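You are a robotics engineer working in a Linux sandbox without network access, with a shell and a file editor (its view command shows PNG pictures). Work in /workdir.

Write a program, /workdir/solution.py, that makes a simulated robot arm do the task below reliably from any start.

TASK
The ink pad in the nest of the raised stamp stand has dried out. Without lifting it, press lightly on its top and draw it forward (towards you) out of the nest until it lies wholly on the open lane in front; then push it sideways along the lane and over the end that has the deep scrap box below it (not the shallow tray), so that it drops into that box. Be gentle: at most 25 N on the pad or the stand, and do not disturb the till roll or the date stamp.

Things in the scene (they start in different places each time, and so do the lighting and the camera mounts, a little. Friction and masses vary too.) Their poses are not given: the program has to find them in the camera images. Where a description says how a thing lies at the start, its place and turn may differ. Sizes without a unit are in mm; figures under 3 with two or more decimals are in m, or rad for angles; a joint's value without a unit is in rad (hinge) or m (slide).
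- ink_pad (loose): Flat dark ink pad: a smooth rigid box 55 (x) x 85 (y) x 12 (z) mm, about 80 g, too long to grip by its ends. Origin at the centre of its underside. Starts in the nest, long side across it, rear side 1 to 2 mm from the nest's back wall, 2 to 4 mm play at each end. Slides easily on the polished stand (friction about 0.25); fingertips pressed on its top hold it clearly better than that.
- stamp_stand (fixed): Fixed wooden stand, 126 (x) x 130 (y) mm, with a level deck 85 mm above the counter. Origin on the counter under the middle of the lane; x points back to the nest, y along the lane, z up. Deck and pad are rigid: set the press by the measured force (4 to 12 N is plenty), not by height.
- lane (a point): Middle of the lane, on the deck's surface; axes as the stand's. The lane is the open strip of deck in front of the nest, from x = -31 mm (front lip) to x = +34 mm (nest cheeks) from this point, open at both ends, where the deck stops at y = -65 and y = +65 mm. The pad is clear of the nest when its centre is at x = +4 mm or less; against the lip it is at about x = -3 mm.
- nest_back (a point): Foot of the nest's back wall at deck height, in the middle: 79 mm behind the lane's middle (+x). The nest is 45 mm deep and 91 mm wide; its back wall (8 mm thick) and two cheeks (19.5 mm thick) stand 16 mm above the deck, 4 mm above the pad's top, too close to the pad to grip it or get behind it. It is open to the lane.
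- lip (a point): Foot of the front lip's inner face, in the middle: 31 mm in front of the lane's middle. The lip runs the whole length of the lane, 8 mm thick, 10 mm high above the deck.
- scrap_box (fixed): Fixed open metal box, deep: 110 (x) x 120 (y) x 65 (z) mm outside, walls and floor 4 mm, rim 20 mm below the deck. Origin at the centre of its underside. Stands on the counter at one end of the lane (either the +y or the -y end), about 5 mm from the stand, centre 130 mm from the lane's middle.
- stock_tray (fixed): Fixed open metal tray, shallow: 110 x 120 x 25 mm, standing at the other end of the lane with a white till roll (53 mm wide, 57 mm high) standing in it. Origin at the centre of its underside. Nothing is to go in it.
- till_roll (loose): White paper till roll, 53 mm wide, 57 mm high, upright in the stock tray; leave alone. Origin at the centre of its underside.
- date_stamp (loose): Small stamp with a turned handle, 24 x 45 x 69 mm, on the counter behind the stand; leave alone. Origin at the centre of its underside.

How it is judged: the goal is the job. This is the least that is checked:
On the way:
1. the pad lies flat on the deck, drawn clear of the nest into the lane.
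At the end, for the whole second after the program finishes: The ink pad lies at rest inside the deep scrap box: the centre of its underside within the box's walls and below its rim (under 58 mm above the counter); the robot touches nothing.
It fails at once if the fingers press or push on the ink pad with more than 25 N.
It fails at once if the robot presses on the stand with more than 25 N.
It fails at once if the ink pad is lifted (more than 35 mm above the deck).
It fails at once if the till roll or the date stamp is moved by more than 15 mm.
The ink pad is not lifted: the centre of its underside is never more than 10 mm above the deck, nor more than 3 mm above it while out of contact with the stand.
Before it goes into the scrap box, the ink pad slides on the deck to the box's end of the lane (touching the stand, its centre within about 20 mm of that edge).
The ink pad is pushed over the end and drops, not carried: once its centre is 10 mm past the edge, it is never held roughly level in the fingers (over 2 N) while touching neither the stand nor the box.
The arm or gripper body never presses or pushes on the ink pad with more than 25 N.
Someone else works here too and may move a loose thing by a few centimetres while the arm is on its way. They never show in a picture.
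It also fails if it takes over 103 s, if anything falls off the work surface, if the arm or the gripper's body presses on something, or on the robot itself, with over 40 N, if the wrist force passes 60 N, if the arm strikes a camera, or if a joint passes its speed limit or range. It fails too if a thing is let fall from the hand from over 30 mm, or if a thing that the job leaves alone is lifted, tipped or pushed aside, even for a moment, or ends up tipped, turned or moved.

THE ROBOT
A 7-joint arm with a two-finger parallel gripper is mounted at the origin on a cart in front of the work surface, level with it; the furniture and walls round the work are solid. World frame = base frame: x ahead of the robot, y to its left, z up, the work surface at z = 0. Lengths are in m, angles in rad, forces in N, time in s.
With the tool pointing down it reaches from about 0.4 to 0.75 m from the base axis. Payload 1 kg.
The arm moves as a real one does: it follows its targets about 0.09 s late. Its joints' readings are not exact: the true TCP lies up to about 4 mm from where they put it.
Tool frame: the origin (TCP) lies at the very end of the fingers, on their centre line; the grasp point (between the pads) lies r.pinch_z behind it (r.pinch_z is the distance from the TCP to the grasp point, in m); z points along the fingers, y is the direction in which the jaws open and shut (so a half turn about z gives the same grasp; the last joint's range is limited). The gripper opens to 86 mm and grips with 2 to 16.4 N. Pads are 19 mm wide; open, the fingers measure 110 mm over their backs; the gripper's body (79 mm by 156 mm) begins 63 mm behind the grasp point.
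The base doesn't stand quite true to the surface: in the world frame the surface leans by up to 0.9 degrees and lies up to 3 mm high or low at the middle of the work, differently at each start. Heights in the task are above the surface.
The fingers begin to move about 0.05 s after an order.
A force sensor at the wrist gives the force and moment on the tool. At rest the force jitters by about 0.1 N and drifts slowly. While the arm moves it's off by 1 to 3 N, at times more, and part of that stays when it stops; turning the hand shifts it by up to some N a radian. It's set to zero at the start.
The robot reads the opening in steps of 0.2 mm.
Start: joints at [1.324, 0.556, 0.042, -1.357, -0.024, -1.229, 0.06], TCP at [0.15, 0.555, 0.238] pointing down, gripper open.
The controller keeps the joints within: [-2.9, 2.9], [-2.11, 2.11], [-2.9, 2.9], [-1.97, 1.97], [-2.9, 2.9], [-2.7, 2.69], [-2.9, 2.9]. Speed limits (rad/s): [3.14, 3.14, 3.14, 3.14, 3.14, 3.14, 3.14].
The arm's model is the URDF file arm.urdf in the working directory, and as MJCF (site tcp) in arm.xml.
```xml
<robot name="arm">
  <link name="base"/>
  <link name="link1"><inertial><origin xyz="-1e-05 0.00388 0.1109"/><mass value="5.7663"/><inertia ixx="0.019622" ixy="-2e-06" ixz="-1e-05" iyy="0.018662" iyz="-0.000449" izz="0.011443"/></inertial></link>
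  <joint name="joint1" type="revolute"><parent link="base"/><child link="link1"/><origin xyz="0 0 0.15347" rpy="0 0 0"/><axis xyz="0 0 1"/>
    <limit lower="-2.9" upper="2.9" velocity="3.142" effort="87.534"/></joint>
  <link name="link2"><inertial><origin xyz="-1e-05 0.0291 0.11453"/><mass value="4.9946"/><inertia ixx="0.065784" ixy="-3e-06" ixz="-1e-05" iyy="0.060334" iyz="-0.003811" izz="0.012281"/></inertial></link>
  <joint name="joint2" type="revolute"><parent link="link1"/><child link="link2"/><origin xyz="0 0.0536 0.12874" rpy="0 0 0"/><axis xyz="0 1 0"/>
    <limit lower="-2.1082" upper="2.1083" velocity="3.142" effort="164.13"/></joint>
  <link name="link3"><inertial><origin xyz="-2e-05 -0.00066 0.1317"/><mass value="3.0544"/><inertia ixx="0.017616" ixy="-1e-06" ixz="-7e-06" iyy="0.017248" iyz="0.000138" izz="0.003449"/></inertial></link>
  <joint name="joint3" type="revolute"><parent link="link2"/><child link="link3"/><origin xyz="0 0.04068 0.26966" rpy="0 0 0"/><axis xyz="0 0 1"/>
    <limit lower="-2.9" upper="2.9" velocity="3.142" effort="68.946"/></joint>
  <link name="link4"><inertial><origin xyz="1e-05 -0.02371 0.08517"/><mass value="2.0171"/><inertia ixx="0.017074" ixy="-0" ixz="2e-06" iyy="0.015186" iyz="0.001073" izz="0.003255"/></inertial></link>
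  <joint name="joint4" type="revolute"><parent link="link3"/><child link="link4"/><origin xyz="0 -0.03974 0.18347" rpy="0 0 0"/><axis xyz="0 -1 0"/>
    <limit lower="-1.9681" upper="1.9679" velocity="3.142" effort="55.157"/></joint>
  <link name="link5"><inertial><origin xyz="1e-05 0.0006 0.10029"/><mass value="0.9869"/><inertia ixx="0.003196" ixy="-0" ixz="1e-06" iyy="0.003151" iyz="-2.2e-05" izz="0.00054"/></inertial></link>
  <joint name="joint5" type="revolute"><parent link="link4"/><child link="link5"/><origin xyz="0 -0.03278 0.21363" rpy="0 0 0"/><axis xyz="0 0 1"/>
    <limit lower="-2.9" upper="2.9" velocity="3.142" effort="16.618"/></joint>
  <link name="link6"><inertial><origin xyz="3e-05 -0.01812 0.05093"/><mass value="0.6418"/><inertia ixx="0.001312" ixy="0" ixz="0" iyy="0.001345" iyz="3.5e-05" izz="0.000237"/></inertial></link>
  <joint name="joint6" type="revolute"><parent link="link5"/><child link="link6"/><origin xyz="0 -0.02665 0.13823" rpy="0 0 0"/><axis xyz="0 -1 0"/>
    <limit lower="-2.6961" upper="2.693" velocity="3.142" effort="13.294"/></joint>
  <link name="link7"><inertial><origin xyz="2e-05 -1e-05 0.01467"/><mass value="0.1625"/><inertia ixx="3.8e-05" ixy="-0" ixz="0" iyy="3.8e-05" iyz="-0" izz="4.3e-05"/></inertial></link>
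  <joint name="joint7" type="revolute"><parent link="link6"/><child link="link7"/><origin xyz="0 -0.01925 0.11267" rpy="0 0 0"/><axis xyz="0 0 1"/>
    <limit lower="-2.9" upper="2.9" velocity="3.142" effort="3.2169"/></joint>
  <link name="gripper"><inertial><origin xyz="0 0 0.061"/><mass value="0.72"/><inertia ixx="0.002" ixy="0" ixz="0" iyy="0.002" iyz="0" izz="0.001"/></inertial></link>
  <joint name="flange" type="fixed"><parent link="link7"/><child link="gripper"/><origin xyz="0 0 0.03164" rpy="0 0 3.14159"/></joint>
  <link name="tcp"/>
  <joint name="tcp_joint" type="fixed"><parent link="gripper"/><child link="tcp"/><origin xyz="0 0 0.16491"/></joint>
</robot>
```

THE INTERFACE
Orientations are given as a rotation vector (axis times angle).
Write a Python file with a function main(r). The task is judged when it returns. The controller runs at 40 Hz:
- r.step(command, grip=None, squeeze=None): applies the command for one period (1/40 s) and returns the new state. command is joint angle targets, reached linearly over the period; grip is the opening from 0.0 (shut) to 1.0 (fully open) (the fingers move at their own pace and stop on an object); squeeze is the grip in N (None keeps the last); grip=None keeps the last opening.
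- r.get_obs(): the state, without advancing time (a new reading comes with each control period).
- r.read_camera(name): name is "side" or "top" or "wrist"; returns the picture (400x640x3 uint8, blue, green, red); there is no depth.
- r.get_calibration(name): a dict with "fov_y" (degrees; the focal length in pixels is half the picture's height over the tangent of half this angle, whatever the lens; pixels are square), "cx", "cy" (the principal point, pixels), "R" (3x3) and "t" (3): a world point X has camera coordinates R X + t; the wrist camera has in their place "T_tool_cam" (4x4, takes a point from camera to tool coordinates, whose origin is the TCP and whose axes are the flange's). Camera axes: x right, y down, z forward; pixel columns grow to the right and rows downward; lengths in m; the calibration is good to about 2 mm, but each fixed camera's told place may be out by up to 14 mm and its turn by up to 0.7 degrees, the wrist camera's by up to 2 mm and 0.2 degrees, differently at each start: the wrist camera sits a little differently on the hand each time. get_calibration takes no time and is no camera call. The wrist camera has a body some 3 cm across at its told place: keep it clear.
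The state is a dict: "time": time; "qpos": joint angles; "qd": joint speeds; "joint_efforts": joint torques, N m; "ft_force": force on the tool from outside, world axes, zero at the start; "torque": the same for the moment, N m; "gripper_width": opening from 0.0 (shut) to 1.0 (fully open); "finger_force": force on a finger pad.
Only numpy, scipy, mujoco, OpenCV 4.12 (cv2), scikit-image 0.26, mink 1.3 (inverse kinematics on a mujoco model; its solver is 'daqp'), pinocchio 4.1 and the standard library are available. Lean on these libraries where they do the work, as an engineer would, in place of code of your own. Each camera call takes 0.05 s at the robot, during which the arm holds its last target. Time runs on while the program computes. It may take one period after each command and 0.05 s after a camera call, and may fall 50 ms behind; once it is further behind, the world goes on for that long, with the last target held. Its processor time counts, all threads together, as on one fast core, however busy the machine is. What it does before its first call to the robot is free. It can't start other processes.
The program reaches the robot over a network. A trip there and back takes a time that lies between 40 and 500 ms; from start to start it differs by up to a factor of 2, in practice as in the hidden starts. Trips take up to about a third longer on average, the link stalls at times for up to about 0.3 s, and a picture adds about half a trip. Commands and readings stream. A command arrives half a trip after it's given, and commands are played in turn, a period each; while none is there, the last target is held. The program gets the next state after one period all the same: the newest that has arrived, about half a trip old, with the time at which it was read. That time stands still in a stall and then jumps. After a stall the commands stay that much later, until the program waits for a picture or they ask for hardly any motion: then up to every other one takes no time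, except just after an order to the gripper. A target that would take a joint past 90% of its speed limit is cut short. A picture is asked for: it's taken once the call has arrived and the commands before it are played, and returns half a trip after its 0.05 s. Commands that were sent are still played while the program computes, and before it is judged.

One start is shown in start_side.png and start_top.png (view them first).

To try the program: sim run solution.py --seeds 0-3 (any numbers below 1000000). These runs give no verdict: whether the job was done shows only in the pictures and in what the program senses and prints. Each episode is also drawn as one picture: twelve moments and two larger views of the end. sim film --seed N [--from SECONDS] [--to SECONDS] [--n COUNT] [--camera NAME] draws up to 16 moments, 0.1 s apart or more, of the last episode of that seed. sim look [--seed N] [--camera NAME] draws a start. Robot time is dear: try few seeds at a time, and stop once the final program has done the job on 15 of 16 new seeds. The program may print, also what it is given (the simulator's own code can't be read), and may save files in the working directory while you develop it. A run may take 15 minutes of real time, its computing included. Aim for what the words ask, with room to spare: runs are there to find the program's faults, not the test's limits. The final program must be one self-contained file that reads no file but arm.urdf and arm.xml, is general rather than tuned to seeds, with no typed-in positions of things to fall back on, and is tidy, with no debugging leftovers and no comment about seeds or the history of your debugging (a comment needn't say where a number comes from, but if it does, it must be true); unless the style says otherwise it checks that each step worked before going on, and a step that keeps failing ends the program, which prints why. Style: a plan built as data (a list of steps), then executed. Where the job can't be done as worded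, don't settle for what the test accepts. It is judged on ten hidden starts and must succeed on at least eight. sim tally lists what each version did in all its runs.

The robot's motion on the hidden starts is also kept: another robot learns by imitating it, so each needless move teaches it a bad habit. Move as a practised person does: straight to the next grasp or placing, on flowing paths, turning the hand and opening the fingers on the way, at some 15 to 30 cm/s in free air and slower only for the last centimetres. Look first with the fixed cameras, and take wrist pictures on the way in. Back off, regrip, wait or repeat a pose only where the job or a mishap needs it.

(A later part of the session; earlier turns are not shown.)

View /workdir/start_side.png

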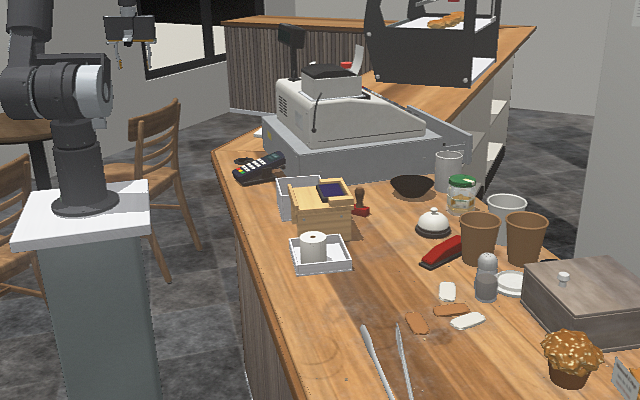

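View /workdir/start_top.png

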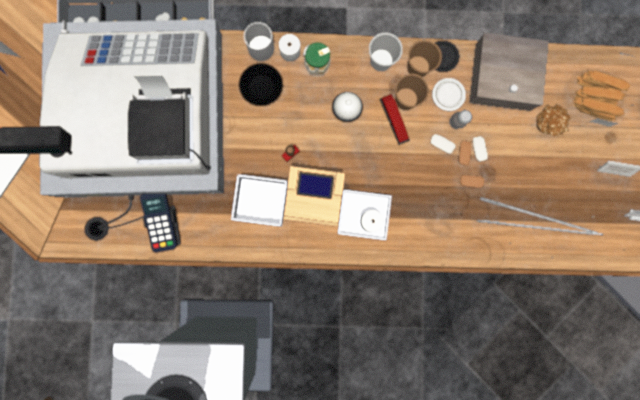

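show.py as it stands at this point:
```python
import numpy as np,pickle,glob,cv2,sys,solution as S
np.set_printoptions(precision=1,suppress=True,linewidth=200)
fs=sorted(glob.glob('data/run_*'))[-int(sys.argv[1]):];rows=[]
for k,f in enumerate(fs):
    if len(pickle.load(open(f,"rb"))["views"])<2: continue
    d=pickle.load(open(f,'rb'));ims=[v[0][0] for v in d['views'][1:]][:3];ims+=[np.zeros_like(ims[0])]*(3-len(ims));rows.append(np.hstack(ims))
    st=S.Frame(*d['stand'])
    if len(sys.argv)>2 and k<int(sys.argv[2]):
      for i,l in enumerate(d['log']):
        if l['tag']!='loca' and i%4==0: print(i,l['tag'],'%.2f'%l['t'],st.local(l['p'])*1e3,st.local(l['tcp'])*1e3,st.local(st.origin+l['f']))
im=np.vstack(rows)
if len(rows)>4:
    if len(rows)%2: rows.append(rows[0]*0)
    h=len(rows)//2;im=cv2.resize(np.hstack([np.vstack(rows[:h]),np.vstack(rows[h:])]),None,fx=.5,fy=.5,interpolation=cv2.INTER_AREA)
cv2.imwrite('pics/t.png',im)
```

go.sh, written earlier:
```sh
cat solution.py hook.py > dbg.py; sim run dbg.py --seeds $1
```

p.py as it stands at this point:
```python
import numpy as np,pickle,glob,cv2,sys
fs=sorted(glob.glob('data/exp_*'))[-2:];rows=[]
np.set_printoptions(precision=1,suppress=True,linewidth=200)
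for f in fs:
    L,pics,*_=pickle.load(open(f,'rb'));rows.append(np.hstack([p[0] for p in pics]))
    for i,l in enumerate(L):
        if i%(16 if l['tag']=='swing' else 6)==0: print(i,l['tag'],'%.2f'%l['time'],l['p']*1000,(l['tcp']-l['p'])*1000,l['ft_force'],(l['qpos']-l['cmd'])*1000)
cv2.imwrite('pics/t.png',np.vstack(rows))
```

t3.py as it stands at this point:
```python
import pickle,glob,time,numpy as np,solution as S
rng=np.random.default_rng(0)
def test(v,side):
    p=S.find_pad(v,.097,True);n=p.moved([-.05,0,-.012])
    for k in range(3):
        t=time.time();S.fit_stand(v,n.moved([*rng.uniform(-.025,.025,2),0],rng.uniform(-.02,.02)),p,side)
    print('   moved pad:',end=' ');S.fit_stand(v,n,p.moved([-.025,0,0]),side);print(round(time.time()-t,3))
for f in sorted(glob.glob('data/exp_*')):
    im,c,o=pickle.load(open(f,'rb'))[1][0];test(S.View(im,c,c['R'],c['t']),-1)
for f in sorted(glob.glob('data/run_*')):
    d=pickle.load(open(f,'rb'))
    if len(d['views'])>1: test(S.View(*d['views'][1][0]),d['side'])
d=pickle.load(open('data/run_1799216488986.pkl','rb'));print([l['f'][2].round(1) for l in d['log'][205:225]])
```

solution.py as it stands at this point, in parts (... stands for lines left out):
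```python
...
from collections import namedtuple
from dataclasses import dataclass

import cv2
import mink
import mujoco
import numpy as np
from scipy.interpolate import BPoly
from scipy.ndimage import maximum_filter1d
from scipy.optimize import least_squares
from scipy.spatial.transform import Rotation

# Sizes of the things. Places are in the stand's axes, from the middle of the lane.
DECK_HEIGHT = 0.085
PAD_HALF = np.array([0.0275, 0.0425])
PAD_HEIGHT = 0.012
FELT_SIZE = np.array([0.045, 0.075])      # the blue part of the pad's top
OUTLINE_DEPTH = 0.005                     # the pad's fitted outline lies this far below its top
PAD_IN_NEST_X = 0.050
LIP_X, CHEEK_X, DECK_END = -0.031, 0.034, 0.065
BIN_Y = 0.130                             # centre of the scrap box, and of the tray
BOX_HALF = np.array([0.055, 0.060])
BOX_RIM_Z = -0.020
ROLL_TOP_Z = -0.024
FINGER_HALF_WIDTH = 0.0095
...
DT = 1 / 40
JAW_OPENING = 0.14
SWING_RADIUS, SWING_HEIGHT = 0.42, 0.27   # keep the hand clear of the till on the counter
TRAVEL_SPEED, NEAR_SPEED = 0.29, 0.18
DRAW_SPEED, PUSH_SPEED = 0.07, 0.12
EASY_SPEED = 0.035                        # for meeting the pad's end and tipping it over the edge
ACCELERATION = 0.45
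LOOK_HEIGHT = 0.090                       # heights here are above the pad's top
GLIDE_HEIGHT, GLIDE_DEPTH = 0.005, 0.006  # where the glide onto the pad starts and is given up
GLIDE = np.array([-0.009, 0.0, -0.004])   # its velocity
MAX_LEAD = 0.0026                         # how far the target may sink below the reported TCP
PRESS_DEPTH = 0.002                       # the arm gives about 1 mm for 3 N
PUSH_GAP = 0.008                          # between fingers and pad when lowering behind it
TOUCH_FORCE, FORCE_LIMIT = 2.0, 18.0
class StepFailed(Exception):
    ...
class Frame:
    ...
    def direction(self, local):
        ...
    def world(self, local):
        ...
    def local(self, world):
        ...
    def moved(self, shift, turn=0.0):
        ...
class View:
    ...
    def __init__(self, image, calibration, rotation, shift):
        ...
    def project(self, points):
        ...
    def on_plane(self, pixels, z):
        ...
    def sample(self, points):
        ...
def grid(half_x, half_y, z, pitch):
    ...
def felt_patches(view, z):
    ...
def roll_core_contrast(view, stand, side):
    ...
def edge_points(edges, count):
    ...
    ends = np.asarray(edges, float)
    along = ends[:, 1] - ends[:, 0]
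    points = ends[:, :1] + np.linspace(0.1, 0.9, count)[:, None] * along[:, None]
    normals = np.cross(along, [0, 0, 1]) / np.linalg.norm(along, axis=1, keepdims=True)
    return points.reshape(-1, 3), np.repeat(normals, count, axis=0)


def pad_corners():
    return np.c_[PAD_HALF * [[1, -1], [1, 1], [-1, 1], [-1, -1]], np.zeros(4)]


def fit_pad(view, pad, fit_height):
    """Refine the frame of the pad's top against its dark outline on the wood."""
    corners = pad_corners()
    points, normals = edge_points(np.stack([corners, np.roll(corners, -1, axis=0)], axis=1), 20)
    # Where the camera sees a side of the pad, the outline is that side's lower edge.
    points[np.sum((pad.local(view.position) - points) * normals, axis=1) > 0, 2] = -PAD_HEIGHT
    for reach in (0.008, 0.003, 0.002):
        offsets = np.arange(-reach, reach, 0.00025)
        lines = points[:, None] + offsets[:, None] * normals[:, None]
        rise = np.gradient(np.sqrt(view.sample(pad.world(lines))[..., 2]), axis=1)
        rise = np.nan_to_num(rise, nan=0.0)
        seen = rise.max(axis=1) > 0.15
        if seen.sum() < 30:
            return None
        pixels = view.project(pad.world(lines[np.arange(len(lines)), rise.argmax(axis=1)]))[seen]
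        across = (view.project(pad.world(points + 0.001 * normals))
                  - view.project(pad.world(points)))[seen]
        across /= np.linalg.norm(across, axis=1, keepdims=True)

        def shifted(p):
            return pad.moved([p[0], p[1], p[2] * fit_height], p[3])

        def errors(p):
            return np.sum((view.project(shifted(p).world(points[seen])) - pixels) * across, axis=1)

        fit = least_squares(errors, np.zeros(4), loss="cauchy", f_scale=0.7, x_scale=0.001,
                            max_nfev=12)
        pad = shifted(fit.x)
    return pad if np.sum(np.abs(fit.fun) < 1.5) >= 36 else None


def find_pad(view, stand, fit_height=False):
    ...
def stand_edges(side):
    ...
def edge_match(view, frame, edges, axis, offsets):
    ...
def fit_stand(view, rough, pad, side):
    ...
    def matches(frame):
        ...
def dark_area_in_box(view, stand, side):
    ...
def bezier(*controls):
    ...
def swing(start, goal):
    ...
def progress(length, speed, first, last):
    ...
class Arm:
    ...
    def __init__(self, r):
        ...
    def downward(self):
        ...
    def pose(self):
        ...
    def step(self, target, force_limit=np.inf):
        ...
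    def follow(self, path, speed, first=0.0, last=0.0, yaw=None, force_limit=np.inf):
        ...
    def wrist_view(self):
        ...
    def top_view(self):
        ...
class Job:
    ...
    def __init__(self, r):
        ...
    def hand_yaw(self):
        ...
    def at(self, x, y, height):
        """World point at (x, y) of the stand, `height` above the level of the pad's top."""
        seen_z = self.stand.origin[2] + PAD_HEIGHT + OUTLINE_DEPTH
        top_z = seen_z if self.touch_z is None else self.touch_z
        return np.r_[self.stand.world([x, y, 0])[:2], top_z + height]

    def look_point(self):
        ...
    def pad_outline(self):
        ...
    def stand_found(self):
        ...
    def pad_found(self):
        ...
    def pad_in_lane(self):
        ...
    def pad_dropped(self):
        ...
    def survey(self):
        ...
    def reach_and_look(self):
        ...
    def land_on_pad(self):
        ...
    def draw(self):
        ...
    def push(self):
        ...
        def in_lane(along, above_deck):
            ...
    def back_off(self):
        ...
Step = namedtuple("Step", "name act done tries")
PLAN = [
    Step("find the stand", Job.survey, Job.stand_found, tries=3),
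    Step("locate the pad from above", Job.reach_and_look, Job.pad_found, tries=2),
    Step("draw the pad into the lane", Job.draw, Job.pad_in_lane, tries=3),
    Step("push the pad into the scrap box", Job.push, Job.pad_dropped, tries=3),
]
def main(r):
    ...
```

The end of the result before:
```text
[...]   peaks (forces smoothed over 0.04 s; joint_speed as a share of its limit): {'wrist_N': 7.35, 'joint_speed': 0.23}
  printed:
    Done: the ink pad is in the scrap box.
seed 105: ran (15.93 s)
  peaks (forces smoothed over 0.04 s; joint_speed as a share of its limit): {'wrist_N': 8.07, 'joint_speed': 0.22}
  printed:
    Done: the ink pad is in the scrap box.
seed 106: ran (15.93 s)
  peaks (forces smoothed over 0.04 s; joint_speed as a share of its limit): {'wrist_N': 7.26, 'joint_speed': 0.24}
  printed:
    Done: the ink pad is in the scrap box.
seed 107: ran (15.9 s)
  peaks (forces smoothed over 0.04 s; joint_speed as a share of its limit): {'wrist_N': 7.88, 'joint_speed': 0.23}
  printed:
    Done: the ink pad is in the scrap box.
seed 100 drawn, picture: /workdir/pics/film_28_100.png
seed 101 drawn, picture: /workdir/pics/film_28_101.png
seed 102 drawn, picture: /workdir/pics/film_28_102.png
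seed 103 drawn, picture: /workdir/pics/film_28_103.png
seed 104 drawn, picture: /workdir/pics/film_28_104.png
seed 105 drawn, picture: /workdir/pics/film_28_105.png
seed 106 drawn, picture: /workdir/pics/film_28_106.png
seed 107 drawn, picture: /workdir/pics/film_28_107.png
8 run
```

```bash
cd /workdir; sh go.sh 100; python show.py 1 1 | awk 'NR%3==0' | head -30
```

View /workdir/pics/t.png

View /workdir/pics/film_28_100.png

```text
seed 100: ran (25.02 s)
  peaks (forces smoothed over 0.04 s; joint_speed as a share of its limit): {'wrist_N': 1.38, 'joint_speed': 0.26}
  printed:
    locat t=5.5 side 1 stand [ 488. -376.   92.] -11.9 pad [50. -0. 12.] 0.0 Fmax [1.7 1.5 1.6]
    draw  t=9.6 side 1 stand [ 488. -376.   92.] -11.9 pad [50. -0. 12.] 0.0 Fmax [1.  1.  1.8]
    draw  t=16.0 side 1 stand [ 487. -378.   98.] -12.0 pad [50. -0. 12.] 0.0 Fmax [0.9 1.2 1.4]
    draw  t=22.4 side 1 stand [ 487. -375.   92.] -11.6 pad [50. -0. 12.] 0.0 Fmax [1.  1.1 1.7]
    Stopped: could not draw the pad into the lane: the fingertips did not meet the pad.
seed 100 drawn, picture: /workdir/pics/film_29_100.png
1 run
192 land 5.75 [ 67.  -34.6  89. ] [ 64.9 -44.4 100.3] [0.2 0.3 0.3]
204 land 6.06 [70.7 -6.5 46.1] [ 66.3 -44.3 100. ] [ 0.3 -0.2  1.1]
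216 land 6.36 [56.5 -0.8 22.8] [ 71.7 -16.7  66.7] [0.9 0.8 0.7]
228 land 6.63 [53.8 -0.8 21.5] [65.2  1.2 26.8] [0.5 0.7 0.5]
240 land 6.95 [51.1 -0.8 20.3] [56.7  1.4 21.1] [0.1 0.3 0.2]
252 land 7.25 [48.4 -0.8 19.1] [52.6 -0.6 20.8] [0.2 0.  0. ]
264 land 7.56 [45.7 -0.8 17.9] [49.7 -0.7 19.7] [0.2 0.5 0. ]
276 land 7.85 [43.  -0.8 16.7] [47.  -0.7 18.5] [0.2 0.3 0.1]
288 land 8.15 [40.3 -0.8 15.5] [44.4 -0.6 17.3] [0.1 0.2 0.1]
300 land 8.45 [37.6 -0.7 14.3] [41.4 -1.1 16.2] [ 0.3  0.3 -0. ]
312 land 8.76 [34.9 -0.7 13.1] [38.6 -1.  15. ] [ 0.4  0.4 -0.1]
324 land 9.04 [32.2 -0.7 11.9] [36.1 -1.  13.8] [0.1 0.2 0.4]
336 land 9.35 [29.5 -0.7 10.7] [33.3 -1.  12.6] [ 0.3  0.3 -0.1]
348 land 9.66 [27.2 -0.7  9.9] [30.5 -1.  11.3] [ 0.1  0.2 -0. ]
360 land 9.95 [27.2 -0.7 36.4] [27.9 -1.  10.2] [-0.   0.5  0.3]
372 land 10.26 [27.2 -0.7 89. ] [23.9  0.3 15.2] [-0.4  0.4 -1.3]
384 land 10.54 [ 27.2  -0.7 107.5] [25.7 -1.2 62.7] [ 0.4 -0.   0.2]
396 draw 10.86 [ 43.5 -11.4 107.5] [ 26.5  -1.9 106.3] [0.2 0.3 0.5]
408 draw 11.16 [ 65.5 -25.8 107.5] [ 30.9  -3.6 112.6] [-0.9  0.7  0.5]
420 land 12.01 [ 66.  -24.7 105. ] [ 65.6 -25.7 108. ] [ 0.2 -0.2 -0.1]
432 land 12.30 [70.4 -9.6 66.2] [ 65.5 -26.  107.6] [ 0.2 -0.4  0.1]
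444 land 12.61 [58.  -2.6 30.1] [ 68.1 -22.4  90.2] [ 0.6 -0.  -0.1]
456 land 12.91 [53.7 -2.6 28. ] [66.5 -4.4 38.9] [ 0.4 -0.2 -1.4]
468 land 13.19 [51.  -2.6 26.8] [55.9 -1.4 25.7] [ 0.4 -0.2  0.2]
480 land 13.50 [48.3 -2.6 25.6] [52.5 -2.5 27.1] [ 0.5 -0.2  0.1]
492 land 13.81 [45.6 -2.6 24.4] [49.4 -2.9 26.2] [ 0.8 -0.3 -0. ]
504 land 14.09 [42.9 -2.5 23.2] [46.9 -2.9 25.1] [ 0.5 -0.2  0.1]
516 land 14.41 [40.2 -2.5 22. ] [44.1 -2.9 23.9] [ 0.3 -0.4  0.2]
528 land 14.70 [37.5 -2.5 20.8] [42.  -2.3 22.7] [ 0.4 -0.1  0.2]
540 land 15.01 [34.8 -2.5 19.6] [39.2 -2.4 21.5] [ 0.1 -0.2 -0. ]
```

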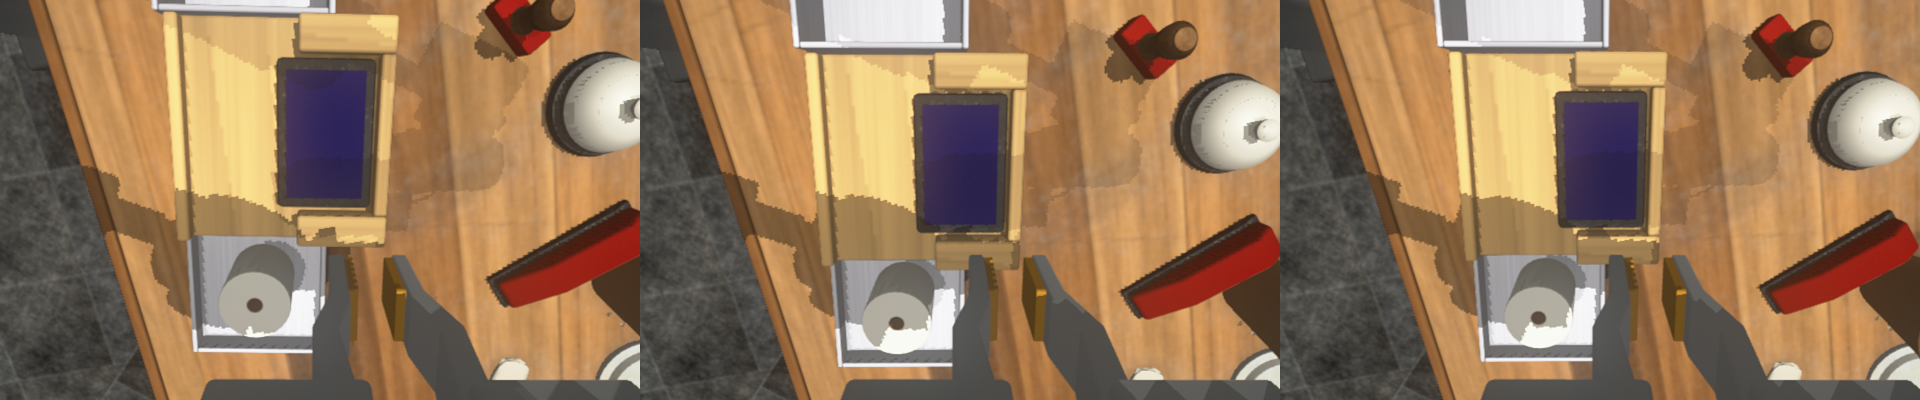

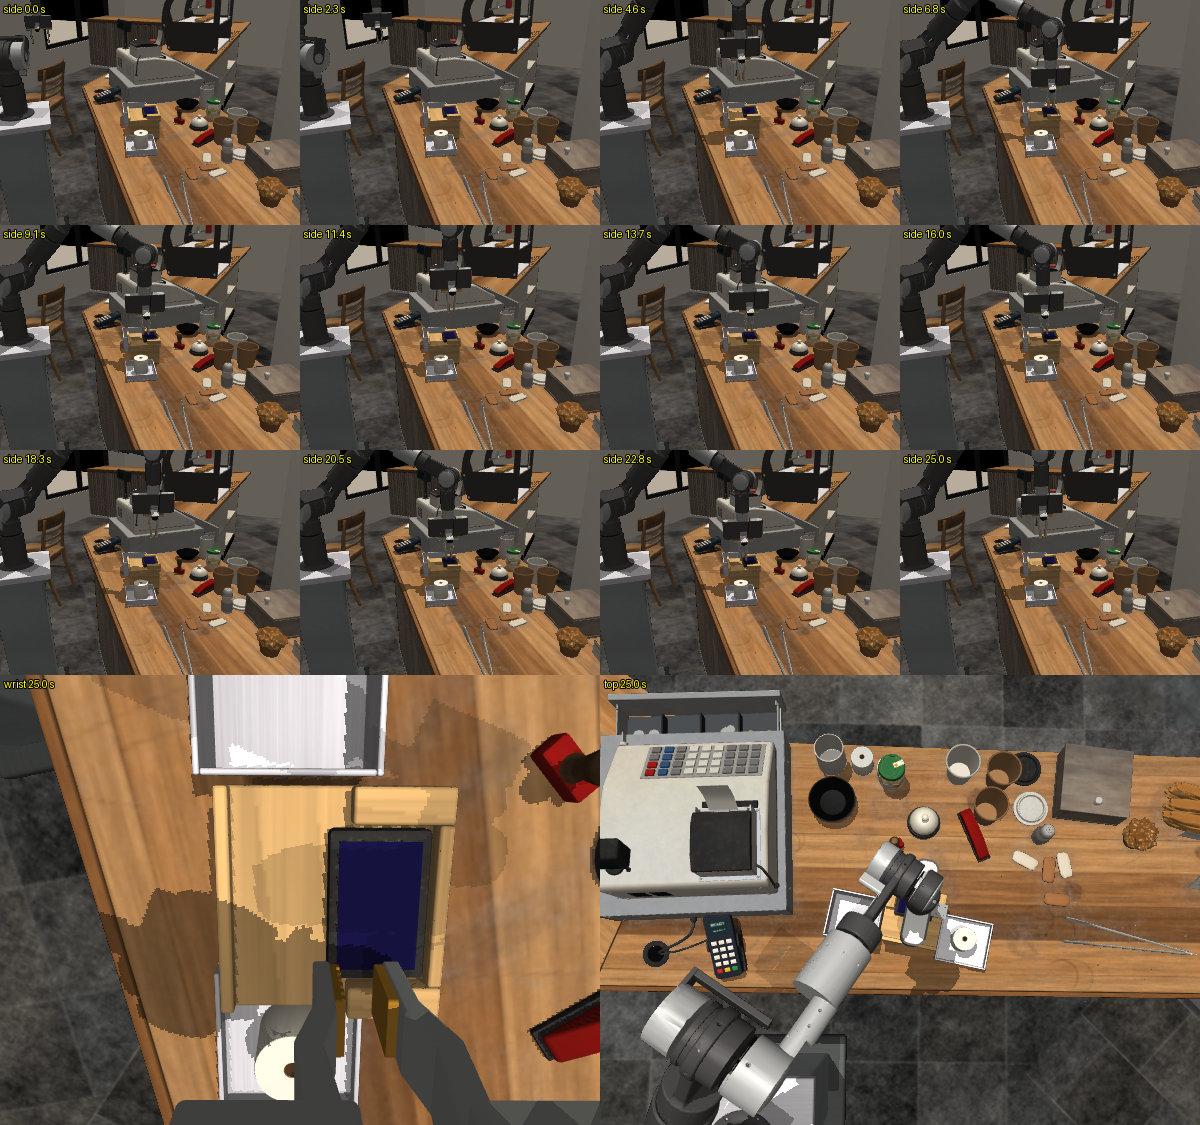

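```bash
cd /workdir; cp solution.py old.py; python - <<'E'
s=open('solution.py').read()
a=s.index("def pad_corners");b=s.index("        pixels = view.project(pad.world(lines[np")
s=s[:a]+'''def rectangle(half):
    return np.c_[half * [[1, -1], [1, 1], [-1, 1], [-1, -1]], np.zeros(4)]


def fit_pad(view, pad, fit_height):
    """Refine the frame of the pad's top against the felt's border, which shadows do not shift."""
    corners = rectangle(FELT_SIZE / 2)
    points, normals = edge_points(np.stack([corners, np.roll(corners, -1, axis=0)], axis=1), 20)
    for reach in (0.008, 0.003, 0.002):
        offsets = np.arange(-reach, reach, 0.00025)
        lines = points[:, None] + offsets[:, None] * normals[:, None]
        colour = view.sample(pad.world(lines))
        blue = np.maximum(colour[..., 0] - colour[..., 1], 0)
        fall = np.nan_to_num(-np.gradient(gaussian_filter1d(blue, 1.5), axis=1))
        seen = fall.max(axis=1) > 0.7
        if seen.sum() < 30:
            return None
'''+s[b:]
s=s.replace("rise.argmax","fall.argmax").replace("pad_corners()","rectangle(PAD_HALF)").replace("import maximum_filter1d","import gaussian_filter1d, maximum_filter1d")
open('solution.py','w').write(s)
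E
cat > t4.py <<'E'
import pickle,glob,time,numpy as np,solution as S,old as O
np.set_printoptions(precision=1,suppress=True)
def test(a,touch,fh=True,z=.085):
    st=S.Frame(np.array([0,0,z]),0);v=S.View(*a)
    p=S.find_pad(v,st,fh);o=O.find_pad(v,st,fh)
    if p is None: return 'NONE' if o is None else 'MISSED'
    return 'z %.1f touch-z %s | new-old %s %.1f'%(p.origin[2]*1e3,'%.1f'%((touch-p.origin[2])*1e3) if touch else '-',(o.local(p.origin)*1e3),np.degrees(p.yaw-o.yaw))
for f in sorted(glob.glob('data/exp_*')):
    L,pics,*_=pickle.load(open(f,'rb'))
    for im,c,o in pics: print(test((im,c,c['R'],c['t']),L[500]['tcp'][2]))
for f in sorted(glob.glob('data/run_*')):
    d=pickle.load(open(f,'rb'));t=d['deck']
    if t and t<.093: t+=.012
    print(f[-9:],' || '.join(test(v[0],t) for v in d['views'][1:4]))
E
python t4.py
```

```text
z 90.0 touch-z 8.8 | new-old [ 0.3  1.9 -5.2] -0.0
z 92.3 touch-z 6.5 | new-old [-0.5  1.7 -2.5] -0.1
z 94.0 touch-z 4.8 | new-old [-0.2  1.6 -1.8] -0.1
z 94.2 touch-z 6.9 | new-old [-0.3  1.3 -2. ] 0.0
z 95.8 touch-z 5.3 | new-old [-0.3  1.2 -1.1] -0.1
z 96.9 touch-z 4.2 | new-old [-0.3  1.1 -0.9] -0.1
79159.pkl 
88986.pkl z 87.6 touch-z 8.0 | new-old [-1.   1.3 -2.4] 0.1 || z 88.8 touch-z 6.8 | new-old [-0.1  2.1 -8. ] 0.2 || NONE
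89652.pkl z 87.4 touch-z 9.6 | new-old [-0.1 -1.6 -3.2] 0.0 || z 92.9 touch-z 4.1 | new-old [0.6 0.3 0.2] -0.0 || NONE
90051.pkl z 92.0 touch-z 10.0 | new-old [-0.8  1.5 -3.7] 0.2 || z 94.1 touch-z 8.0 | new-old [-0.4  1.5 -6.2] -0.1 || NONE
78622.pkl z 89.5 touch-z 8.4 | new-old [-1.1  1.  -3.4] 0.3 || z 89.8 touch-z 8.1 | new-old [-0.5  0.2 -1.5] 0.1 || NONE
79549.pkl z 87.9 touch-z 9.1 | new-old [ 0.2 -1.4 -4. ] 0.1 || z 90.4 touch-z 6.7 | new-old [ 1.  -0.4 -2. ] -0.1 || NONE
79555.pkl z 87.2 touch-z 8.1 | new-old [-1.   1.3 -2.8] 0.1 || z 88.7 touch-z 6.7 | new-old [-0.6  0.2 -1.8] 0.3 || NONE
81011.pkl z 92.1 touch-z 10.2 | new-old [-0.6  1.2 -4.3] 0.1 || z 93.8 touch-z 8.6 | new-old [-0.3  0.4 -2.8] 0.1 || NONE
31921.pkl z 94.8 touch-z 7.2 | new-old [ 0.2 -1.3 -3.6] 0.1 || z 97.5 touch-z 4.4 | new-old [0.5 0.5 0.6] 0.2 || z 95.6 touch-z 6.4 | new-old [ 1.7 -0.6 -3.3] -0.1
32751.pkl z 91.7 touch-z 7.5 | new-old [-1.1  1.1 -3.1] 0.1 || z 93.5 touch-z 5.7 | new-old [-0.1 -0.  -1.2] 0.1 || z 96.0 touch-z 3.2 | new-old [-0.3 -0.6  0.6] -0.0
23792.pkl z 89.3 touch-z - | new-old [ -1.   -3.8 -15. ] 0.0 || z 88.9 touch-z - | new-old [ 0.3 -1.8 -4.9] 0.0 || z 88.1 touch-z - | new-old [ 0.3 -1.8 -5.5] -0.0
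```

```bash
cd /workdir; cat > t5.py <<'E'
import pickle,glob,numpy as np,solution as S
np.set_printoptions(precision=1,suppress=True,linewidth=200)
H=[];N=[]
for f in sorted(glob.glob('data/exp_*')):
    L,pics,*_=pickle.load(open(f,'rb'));im,c,o=pics[0];H.append((S.View(im,c,c['R'],c['t']),L[500]['tcp'][2]))
for f in sorted(glob.glob('data/run_*')):
    d=pickle.load(open(f,'rb'));t=d['deck']
    if not t: continue
    if t<.093: t+=.012
    H.append((S.View(*d['views'][1][0]),t));N.append((S.View(*d['views'][2][0]),t))
ls=S.least_squares;C=[]
def spy(*a,**k):
    r=ls(*a,**k);C.append(r);return r
S.least_squares=spy
for sz in((45,75),(44,74),(43,73),(43.5,73.5),(44,73),(43,72),(44,72)):
    S.FELT_SIZE=np.array(sz)/1e3
    for G in(H,N):
        e=[];rs=[];inl=[]
        for v,t in G:
            e.append((t-S.find_pad(v,S.Frame(np.array([0,0,.085]),0),True).origin[2])*1e3);rs.append(np.abs(C[-1].fun).mean());inl.append((np.abs(C[-1].fun)<1.5).sum())
        print(sz,np.array(e),'mean %.1f sd %.1f res %.2f inl %d'%(np.mean(e),np.std(e),np.mean(rs),min(inl)))
E
python t5.py
```

```text
(45, 75) [ 8.8  6.9  8.   9.6 10.   8.4  9.1  8.1 10.2  7.2  7.5] mean 8.5 sd 1.1 res 0.37 inl 72
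(45, 75) [6.8 4.1 8.  8.1 6.7 6.7 8.6 4.4 5.7] mean 6.6 sd 1.5 res 0.54 inl 60
(44, 74) [5.9 3.2 4.6 6.1 6.9 5.6 5.8 5.  7.  4.2 4.3] mean 5.3 sd 1.1 res 0.55 inl 65
(44, 74) [3.5 0.5 5.7 6.4 0.9 3.6 6.2 2.2 3.4] mean 3.6 sd 2.0 res 0.71 inl 60
(43, 73) [2.5 0.8 1.1 3.  3.8 2.2 2.6 1.5 3.5 1.1 1.2] mean 2.1 sd 1.0 res 0.64 inl 53
(43, 73) [-2.6 -3.   3.6 -0.9  2.5 -2.6  4.1  0.1  1.2] mean 0.3 sd 2.6 res 0.72 inl 55
(43.5, 73.5) [4.3 2.1 3.  5.  5.3 4.  4.4 3.2 4.8 2.7 2.6] mean 3.8 sd 1.0 res 0.61 inl 60
(43.5, 73.5) [ 0.5 -1.2  4.7  1.4  0.8 -0.3  5.1  1.1  2.3] mean 1.6 sd 2.0 res 0.78 inl 54
(44, 73) [2.6 0.7 1.6 2.9 3.6 1.8 2.3 1.7 3.7 1.1 1.2] mean 2.1 sd 1.0 res 0.31 inl 72
(44, 73) [ 2.3  0.4  3.8  3.7  2.6  2.4  3.8 -0.   1.2] mean 2.3 sd 1.4 res 0.48 inl 60
(43, 72) [-0.8 -2.9 -1.9 -0.1  0.3 -1.8 -0.9 -1.8  0.5 -2.5 -2.2] mean -1.3 sd 1.1 res 0.47 inl 72
(43, 72) [-0.4 -3.1  1.1  1.6  0.1 -0.6  1.9 -2.1 -1.1] mean -0.3 sd 1.6 res 0.60 inl 60
(44, 72) [ 0.2 -1.2 -0.7  0.5  1.2 -0.5  0.1 -0.6  1.2 -1.5 -1.1] mean -0.2 sd 0.9 res 0.03 inl 72
(44, 72) [ 0.6  0.3  1.6  2.1  0.6  0.9  2.  -1.6 -0.7] mean 0.7 sd 1.1 res 0.12 inl 60
```

```bash
cd /workdir; python - <<'E'
import re
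s=open('solution.py').read()
s=s.replace("np.array([0.045, 0.075])","np.array([0.044, 0.072])")
s=re.sub(r"OUTLINE_DEPTH = .*\n","",s)
s=s.replace('''        seen_z = self.stand.origin[2] + PAD_HEIGHT + OUTLINE_DEPTH
        top_z = seen_z if self''','''        top_z = self.stand.origin[2] + PAD_HEIGHT if self''')
s=s.replace("LOOK_HEIGHT = 0.090","LOOK_HEIGHT = 0.095")
open('solution.py','w').write(s)
E
cat > t6.py <<'E'
import pickle,glob,numpy as np,solution as S
np.set_printoptions(precision=1,suppress=True,linewidth=200)
for f in sorted(glob.glob('data/run_*')):
    d=pickle.load(open(f,'rb'));V=[S.View(*v[0]) for v in d['views']]
    P=S.felt_patches(V[0],.097);st=P[0].moved([-.05,0,-.012]);core=[round(float(S.roll_core_contrast(V[0],st,s)),2) for s in(1,-1)]
    if len(V)<2: continue
    p=S.find_pad(V[1],st,True);a=S.fit_stand(V[1],st,p,d['side']);b=S.fit_stand(V[1],st,p.moved([-.02,0,0]),d['side'])
    q=S.find_pad(V[2],a)
    print(len(P),core,a.local(p.origin)*1e3,'edges',a.local(b.origin)*1e3,'drawn',a.local(q.origin)*1e3,'end',S.find_pad(V[-1],a) is None,round(S.dark_area_in_box(V[-1],a,d['side'])*1e6))
E
python t6.py; sh go.sh 100
```

```text
1 [0.32, 0.0] [50. -0. 12.] edges [ 0.9 -1.7  0. ] drawn [-0.2 -1.4 12. ] end True 4532
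1 [0.0, 0.44] [50. -0. 12.] edges [0.8 0.5 0. ] drawn [-1.8  0.8 12. ] end True 2344
1 [0.35, 0.0] [50.  0. 12.] edges [0.4 0.6 0. ] drawn [-1.7 -0.1 12. ] end True 2272
1 [0.44, 0.01] [50. -0. 12.] edges [ 0.1 -0.6  0. ] drawn [-2.6  1.6 12. ] end True 4096
1 [0.0, 0.44] [50.  0. 12.] edges [-0.5  0.6  0. ] drawn [-2.3 -1.9 12. ] end True 3688
1 [0.32, 0.0] [50. -0. 12.] edges [ 1.  -1.7  0. ] drawn [-2.9 -0.2 12. ] end True 4552
1 [0.35, 0.0] [50.  0. 12.] edges [-0.2  0.1  0. ] drawn [-2.9  0.4 12. ] end True 3812
1 [0.0, 0.42] [50.  0. 12.] edges [-0.  -0.8  0. ] drawn [21.9 -2.2 12. ] end True 3764
1 [0.26, 0.0] [50. -0. 12.] edges [ 0.6 -0.6  0. ] drawn [20.1  0.2 12. ] end True 4008
1 [0.0, 0.42] [50. -0. 12.] edges [0.6 1.5 0. ] drawn [49.5  1.  12. ] end False 0
seed 100: ran (15.22 s)
  peaks (forces smoothed over 0.04 s; joint_speed as a share of its limit): {'wrist_N': 7.31, 'joint_speed': 0.26}
  printed:
    locat t=5.5 side 1 stand [ 486. -379.   86.] -11.8 pad [50. -0. 12.] 0.0 Fmax [1.7 1.5 1.6]
    touch-vis z 0.5 on pad [-5.7 -0.   0.5]
    draw  t=10.6 side 1 stand [ 486. -379.   86.] -11.8 pad [-1.3 -1.6 12. ] -0.4 Fmax [3.3 2.  7.1]
    push t=13.8 min clearance 3.4 Fmax [1.4 1.6 1.7]
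    Done: the ink pad is in the scrap box.
seed 100 drawn, picture: /workdir/pics/film_30_100.png
1 run
```

```bash
cd /workdir; sim run solution.py --seeds 200-207 | grep -v drawn | sed 's/(forces.*limit)//'
```

```text
seed 200: ran (16.04 s)
  peaks : {'wrist_N': 7.12, 'joint_speed': 0.26}
  printed:
    Done: the ink pad is in the scrap box.
seed 201: ran (15.65 s)
  peaks : {'wrist_N': 7.91, 'joint_speed': 0.25}
  printed:
    Done: the ink pad is in the scrap box.
seed 202: ran (14.42 s)
  peaks : {'wrist_N': 7.01, 'joint_speed': 0.25}
  printed:
    Done: the ink pad is in the scrap box.
seed 203: ran (13.34 s)
  peaks : {'wrist_N': 6.96, 'joint_speed': 0.23}
  printed:
    Done: the ink pad is in the scrap box.
seed 204: ran (14.93 s)
  peaks : {'wrist_N': 7.14, 'joint_speed': 0.3}
  printed:
    Done: the ink pad is in the scrap box.
seed 205: ran (15.82 s)
  peaks : {'wrist_N': 7.52, 'joint_speed': 0.24}
  printed:
    Done: the ink pad is in the scrap box.
seed 206: ran (15.33 s)
  peaks : {'wrist_N': 7.21, 'joint_speed': 0.25}
  printed:
    Done: the ink pad is in the scrap box.
seed 207: ran (15.5 s)
  peaks : {'wrist_N': 8.85, 'joint_speed': 0.22}
  printed:
    Done: the ink pad is in the scrap box.
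8 run
```

```bash
cd /workdir; sim run solution.py --seeds 208-215 | grep -v drawn | sed 's/(forces.*limit)//'; python - <<'E'
import cv2,glob,numpy as np
T=[]
for s in range(200,216):
    im=cv2.imread(glob.glob('pics/film_*_%d.png'%s)[0]);t=cv2.resize(im[675:,:600],(480,360));cv2.putText(t,str(s),(5,350),0,.8,(0,255,255),2);T.append(t)
cv2.imwrite('pics/t.png',np.vstack([np.hstack(T[i:i+4]) for i in range(0,16,4)]))
E
cp pics/film_*_204.png pics/one.png; sim tally
```

View /workdir/pics/t.png

View /workdir/pics/one.png

```text
seed 208: ran (15.1 s)
  peaks : {'wrist_N': 8.02, 'joint_speed': 0.22}
  printed:
    Done: the ink pad is in the scrap box.
seed 209: ran (15.05 s)
  peaks : {'wrist_N': 7.07, 'joint_speed': 0.28}
  printed:
    Done: the ink pad is in the scrap box.
seed 210: ran (14.91 s)
  peaks : {'wrist_N': 7.59, 'joint_speed': 0.25}
  printed:
    Done: the ink pad is in the scrap box.
seed 211: ran (14.97 s)
  peaks : {'wrist_N': 7.55, 'joint_speed': 0.25}
  printed:
    Done: the ink pad is in the scrap box.
seed 212: ran (15.47 s)
  peaks : {'wrist_N': 8.04, 'joint_speed': 0.22}
  printed:
    Done: the ink pad is in the scrap box.
seed 213: ran (16.07 s)
  peaks : {'wrist_N': 7.29, 'joint_speed': 0.28}
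  printed:
    Done: the ink pad is in the scrap box.
seed 214: ran (16.28 s)
  peaks : {'wrist_N': 7.55, 'joint_speed': 0.22}
  printed:
    Done: the ink pad is in the scrap box.
seed 215: ran (15.52 s)
  peaks : {'wrist_N': 7.83, 'joint_speed': 0.26}
  printed:
    Done: the ink pad is in the scrap box.
8 run
version 1, grab.py: 8 runs, on seeds 0-7; peak wrist force 2 N, highest fall 0 mm, largest shift of a thing to be left alone 0 mm
version 2, exp1.py: 2 runs, on seeds 0-1; peak wrist force 24 N, highest fall 0 mm, largest shift of a thing to be left alone 0 mm
version 3, dbg.py: 4 runs, on seeds 2-5; peak wrist force 29 N, highest fall 23 mm, largest shift of a thing to be left alone 0 mm
version 4, dbg.py: 4 runs, on seeds 2-5; peak wrist force 8 N, highest fall 22 mm, largest shift of a thing to be left alone 0 mm
version 5, sab.py: 2 runs, on seeds 6-7; peak wrist force 8 N, highest fall 21 mm, largest shift of a thing to be left alone 0 mm
version 6, solution.py: 8 runs, on seeds 100-107; peak wrist force 8 N, highest fall 19 mm, largest shift of a thing to be left alone 0 mm
version 7, dbg.py: 1 runs, on seeds 100; peak wrist force 1 N, highest fall 0 mm, largest shift of a thing to be left alone 0 mm
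version 8, dbg.py: 1 runs, on seeds 100; peak wrist force 7 N, highest fall 23 mm, largest shift of a thing to be left alone 0 mm
version 9, solution.py as it stands: 16 runs, on seeds 200-215; peak wrist force 9 N, highest fall 24 mm, largest shift of a thing to be left alone 0 mm
```

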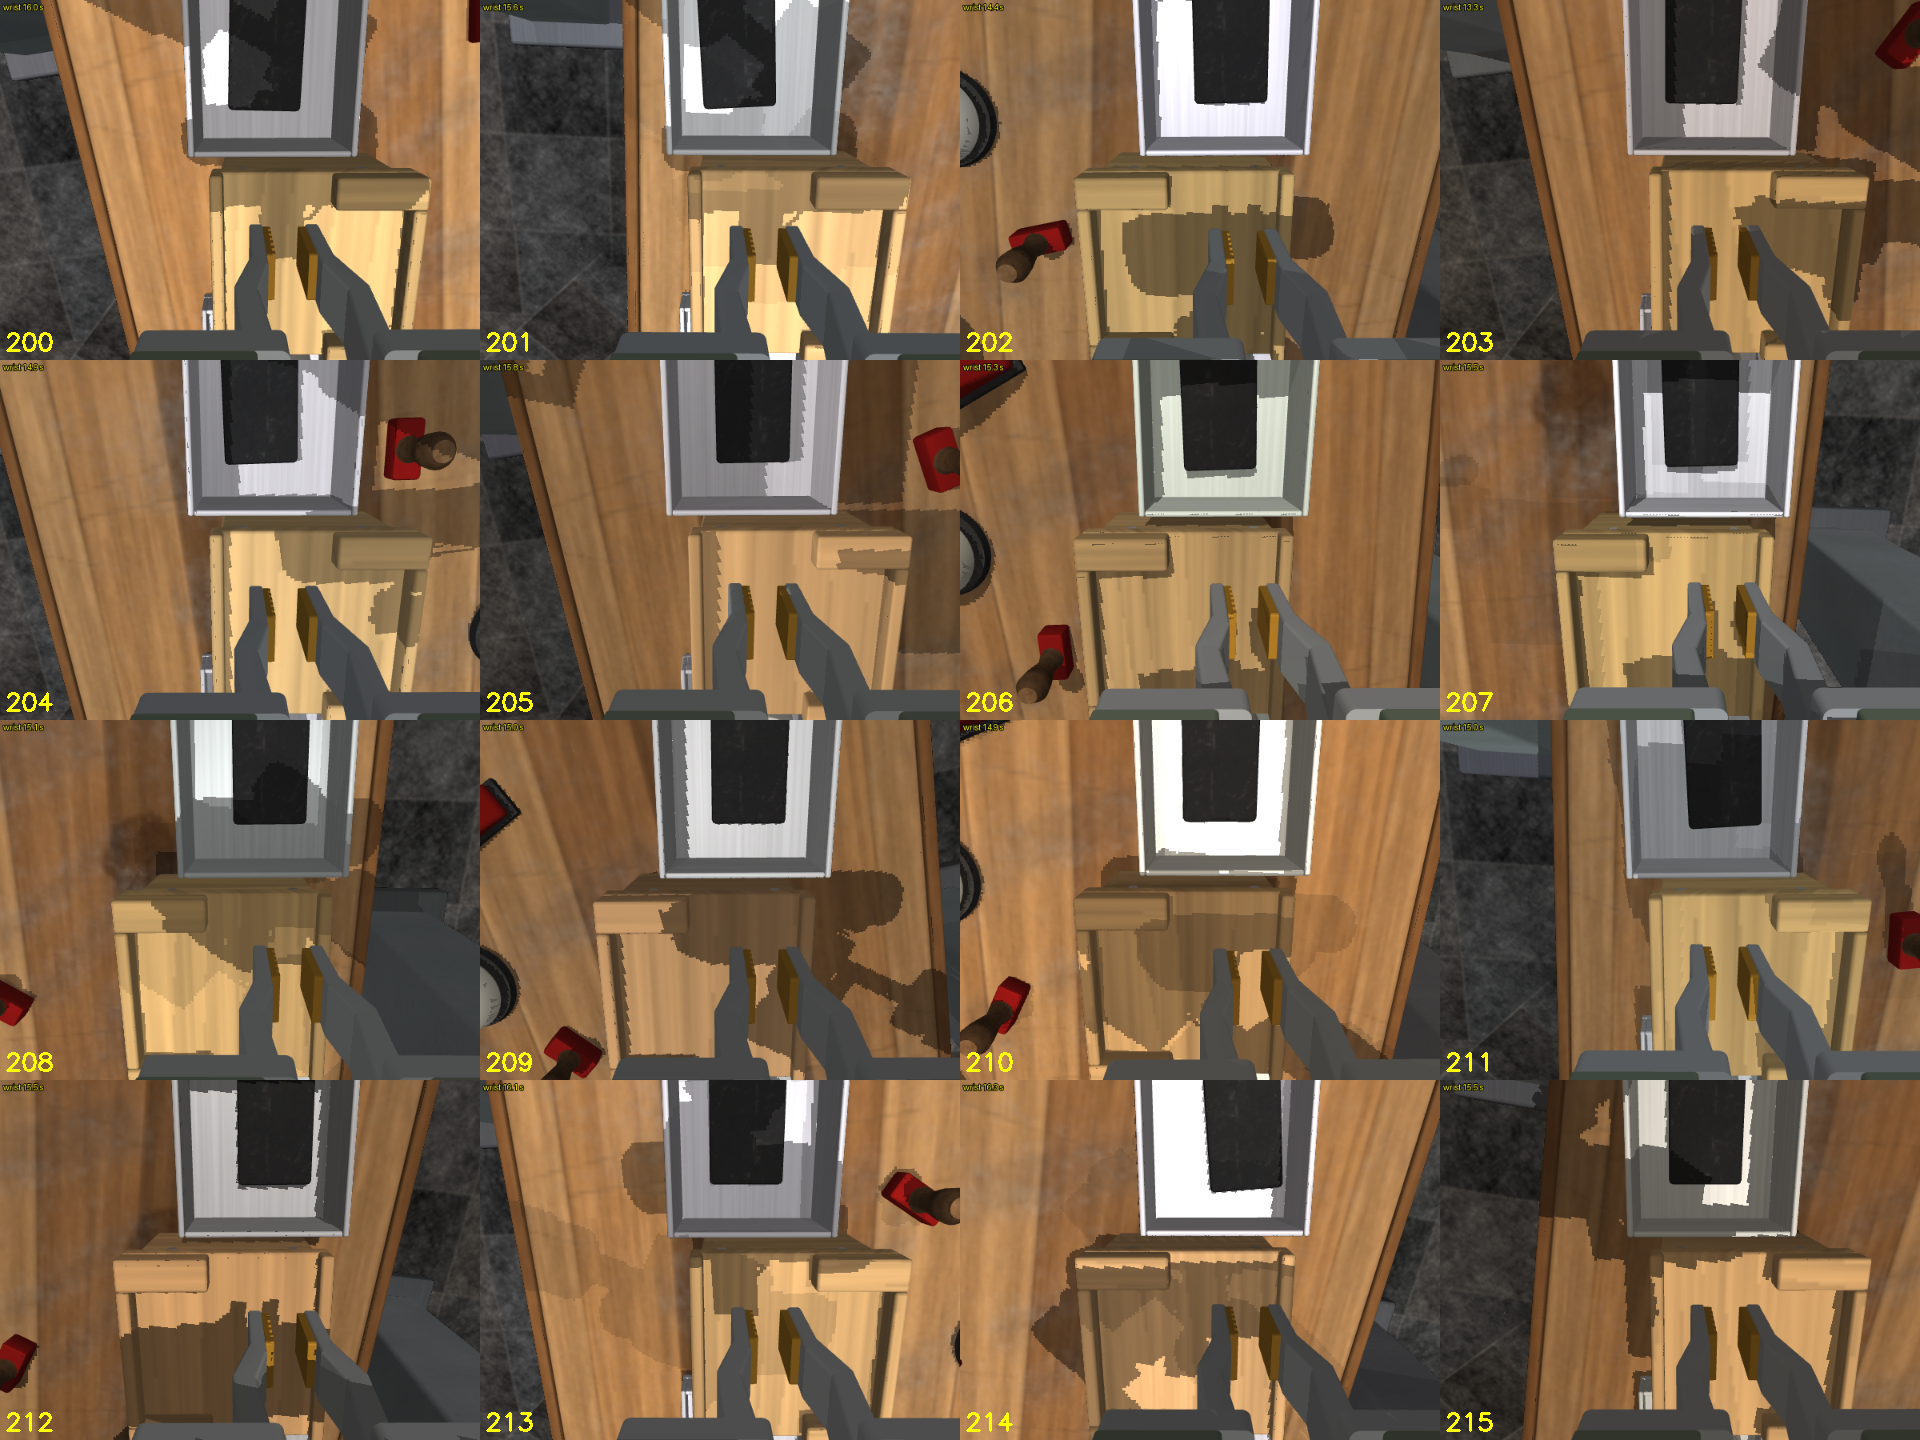

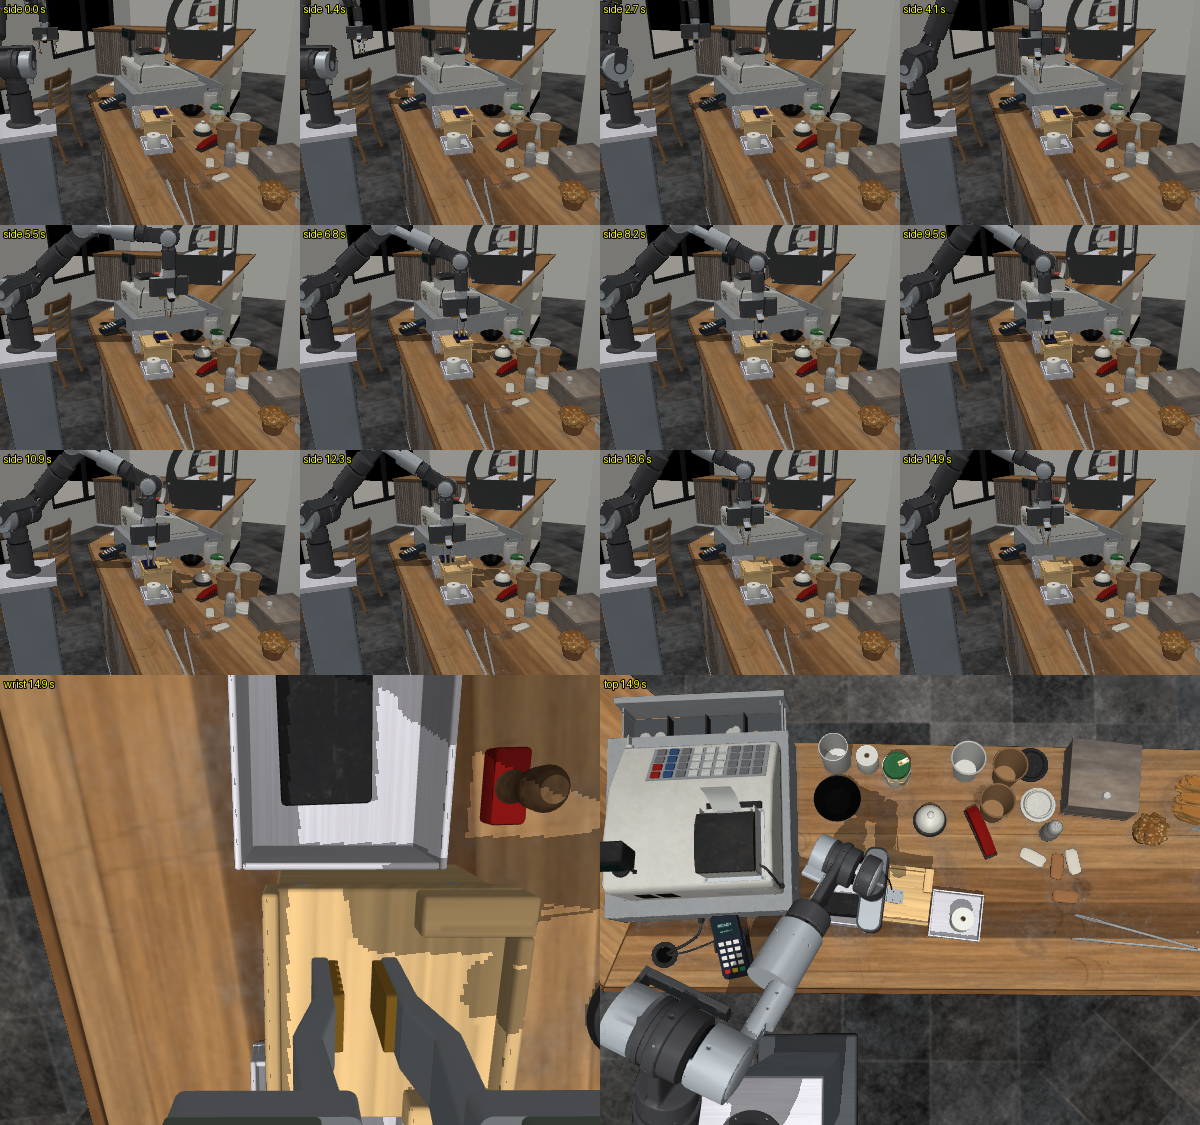

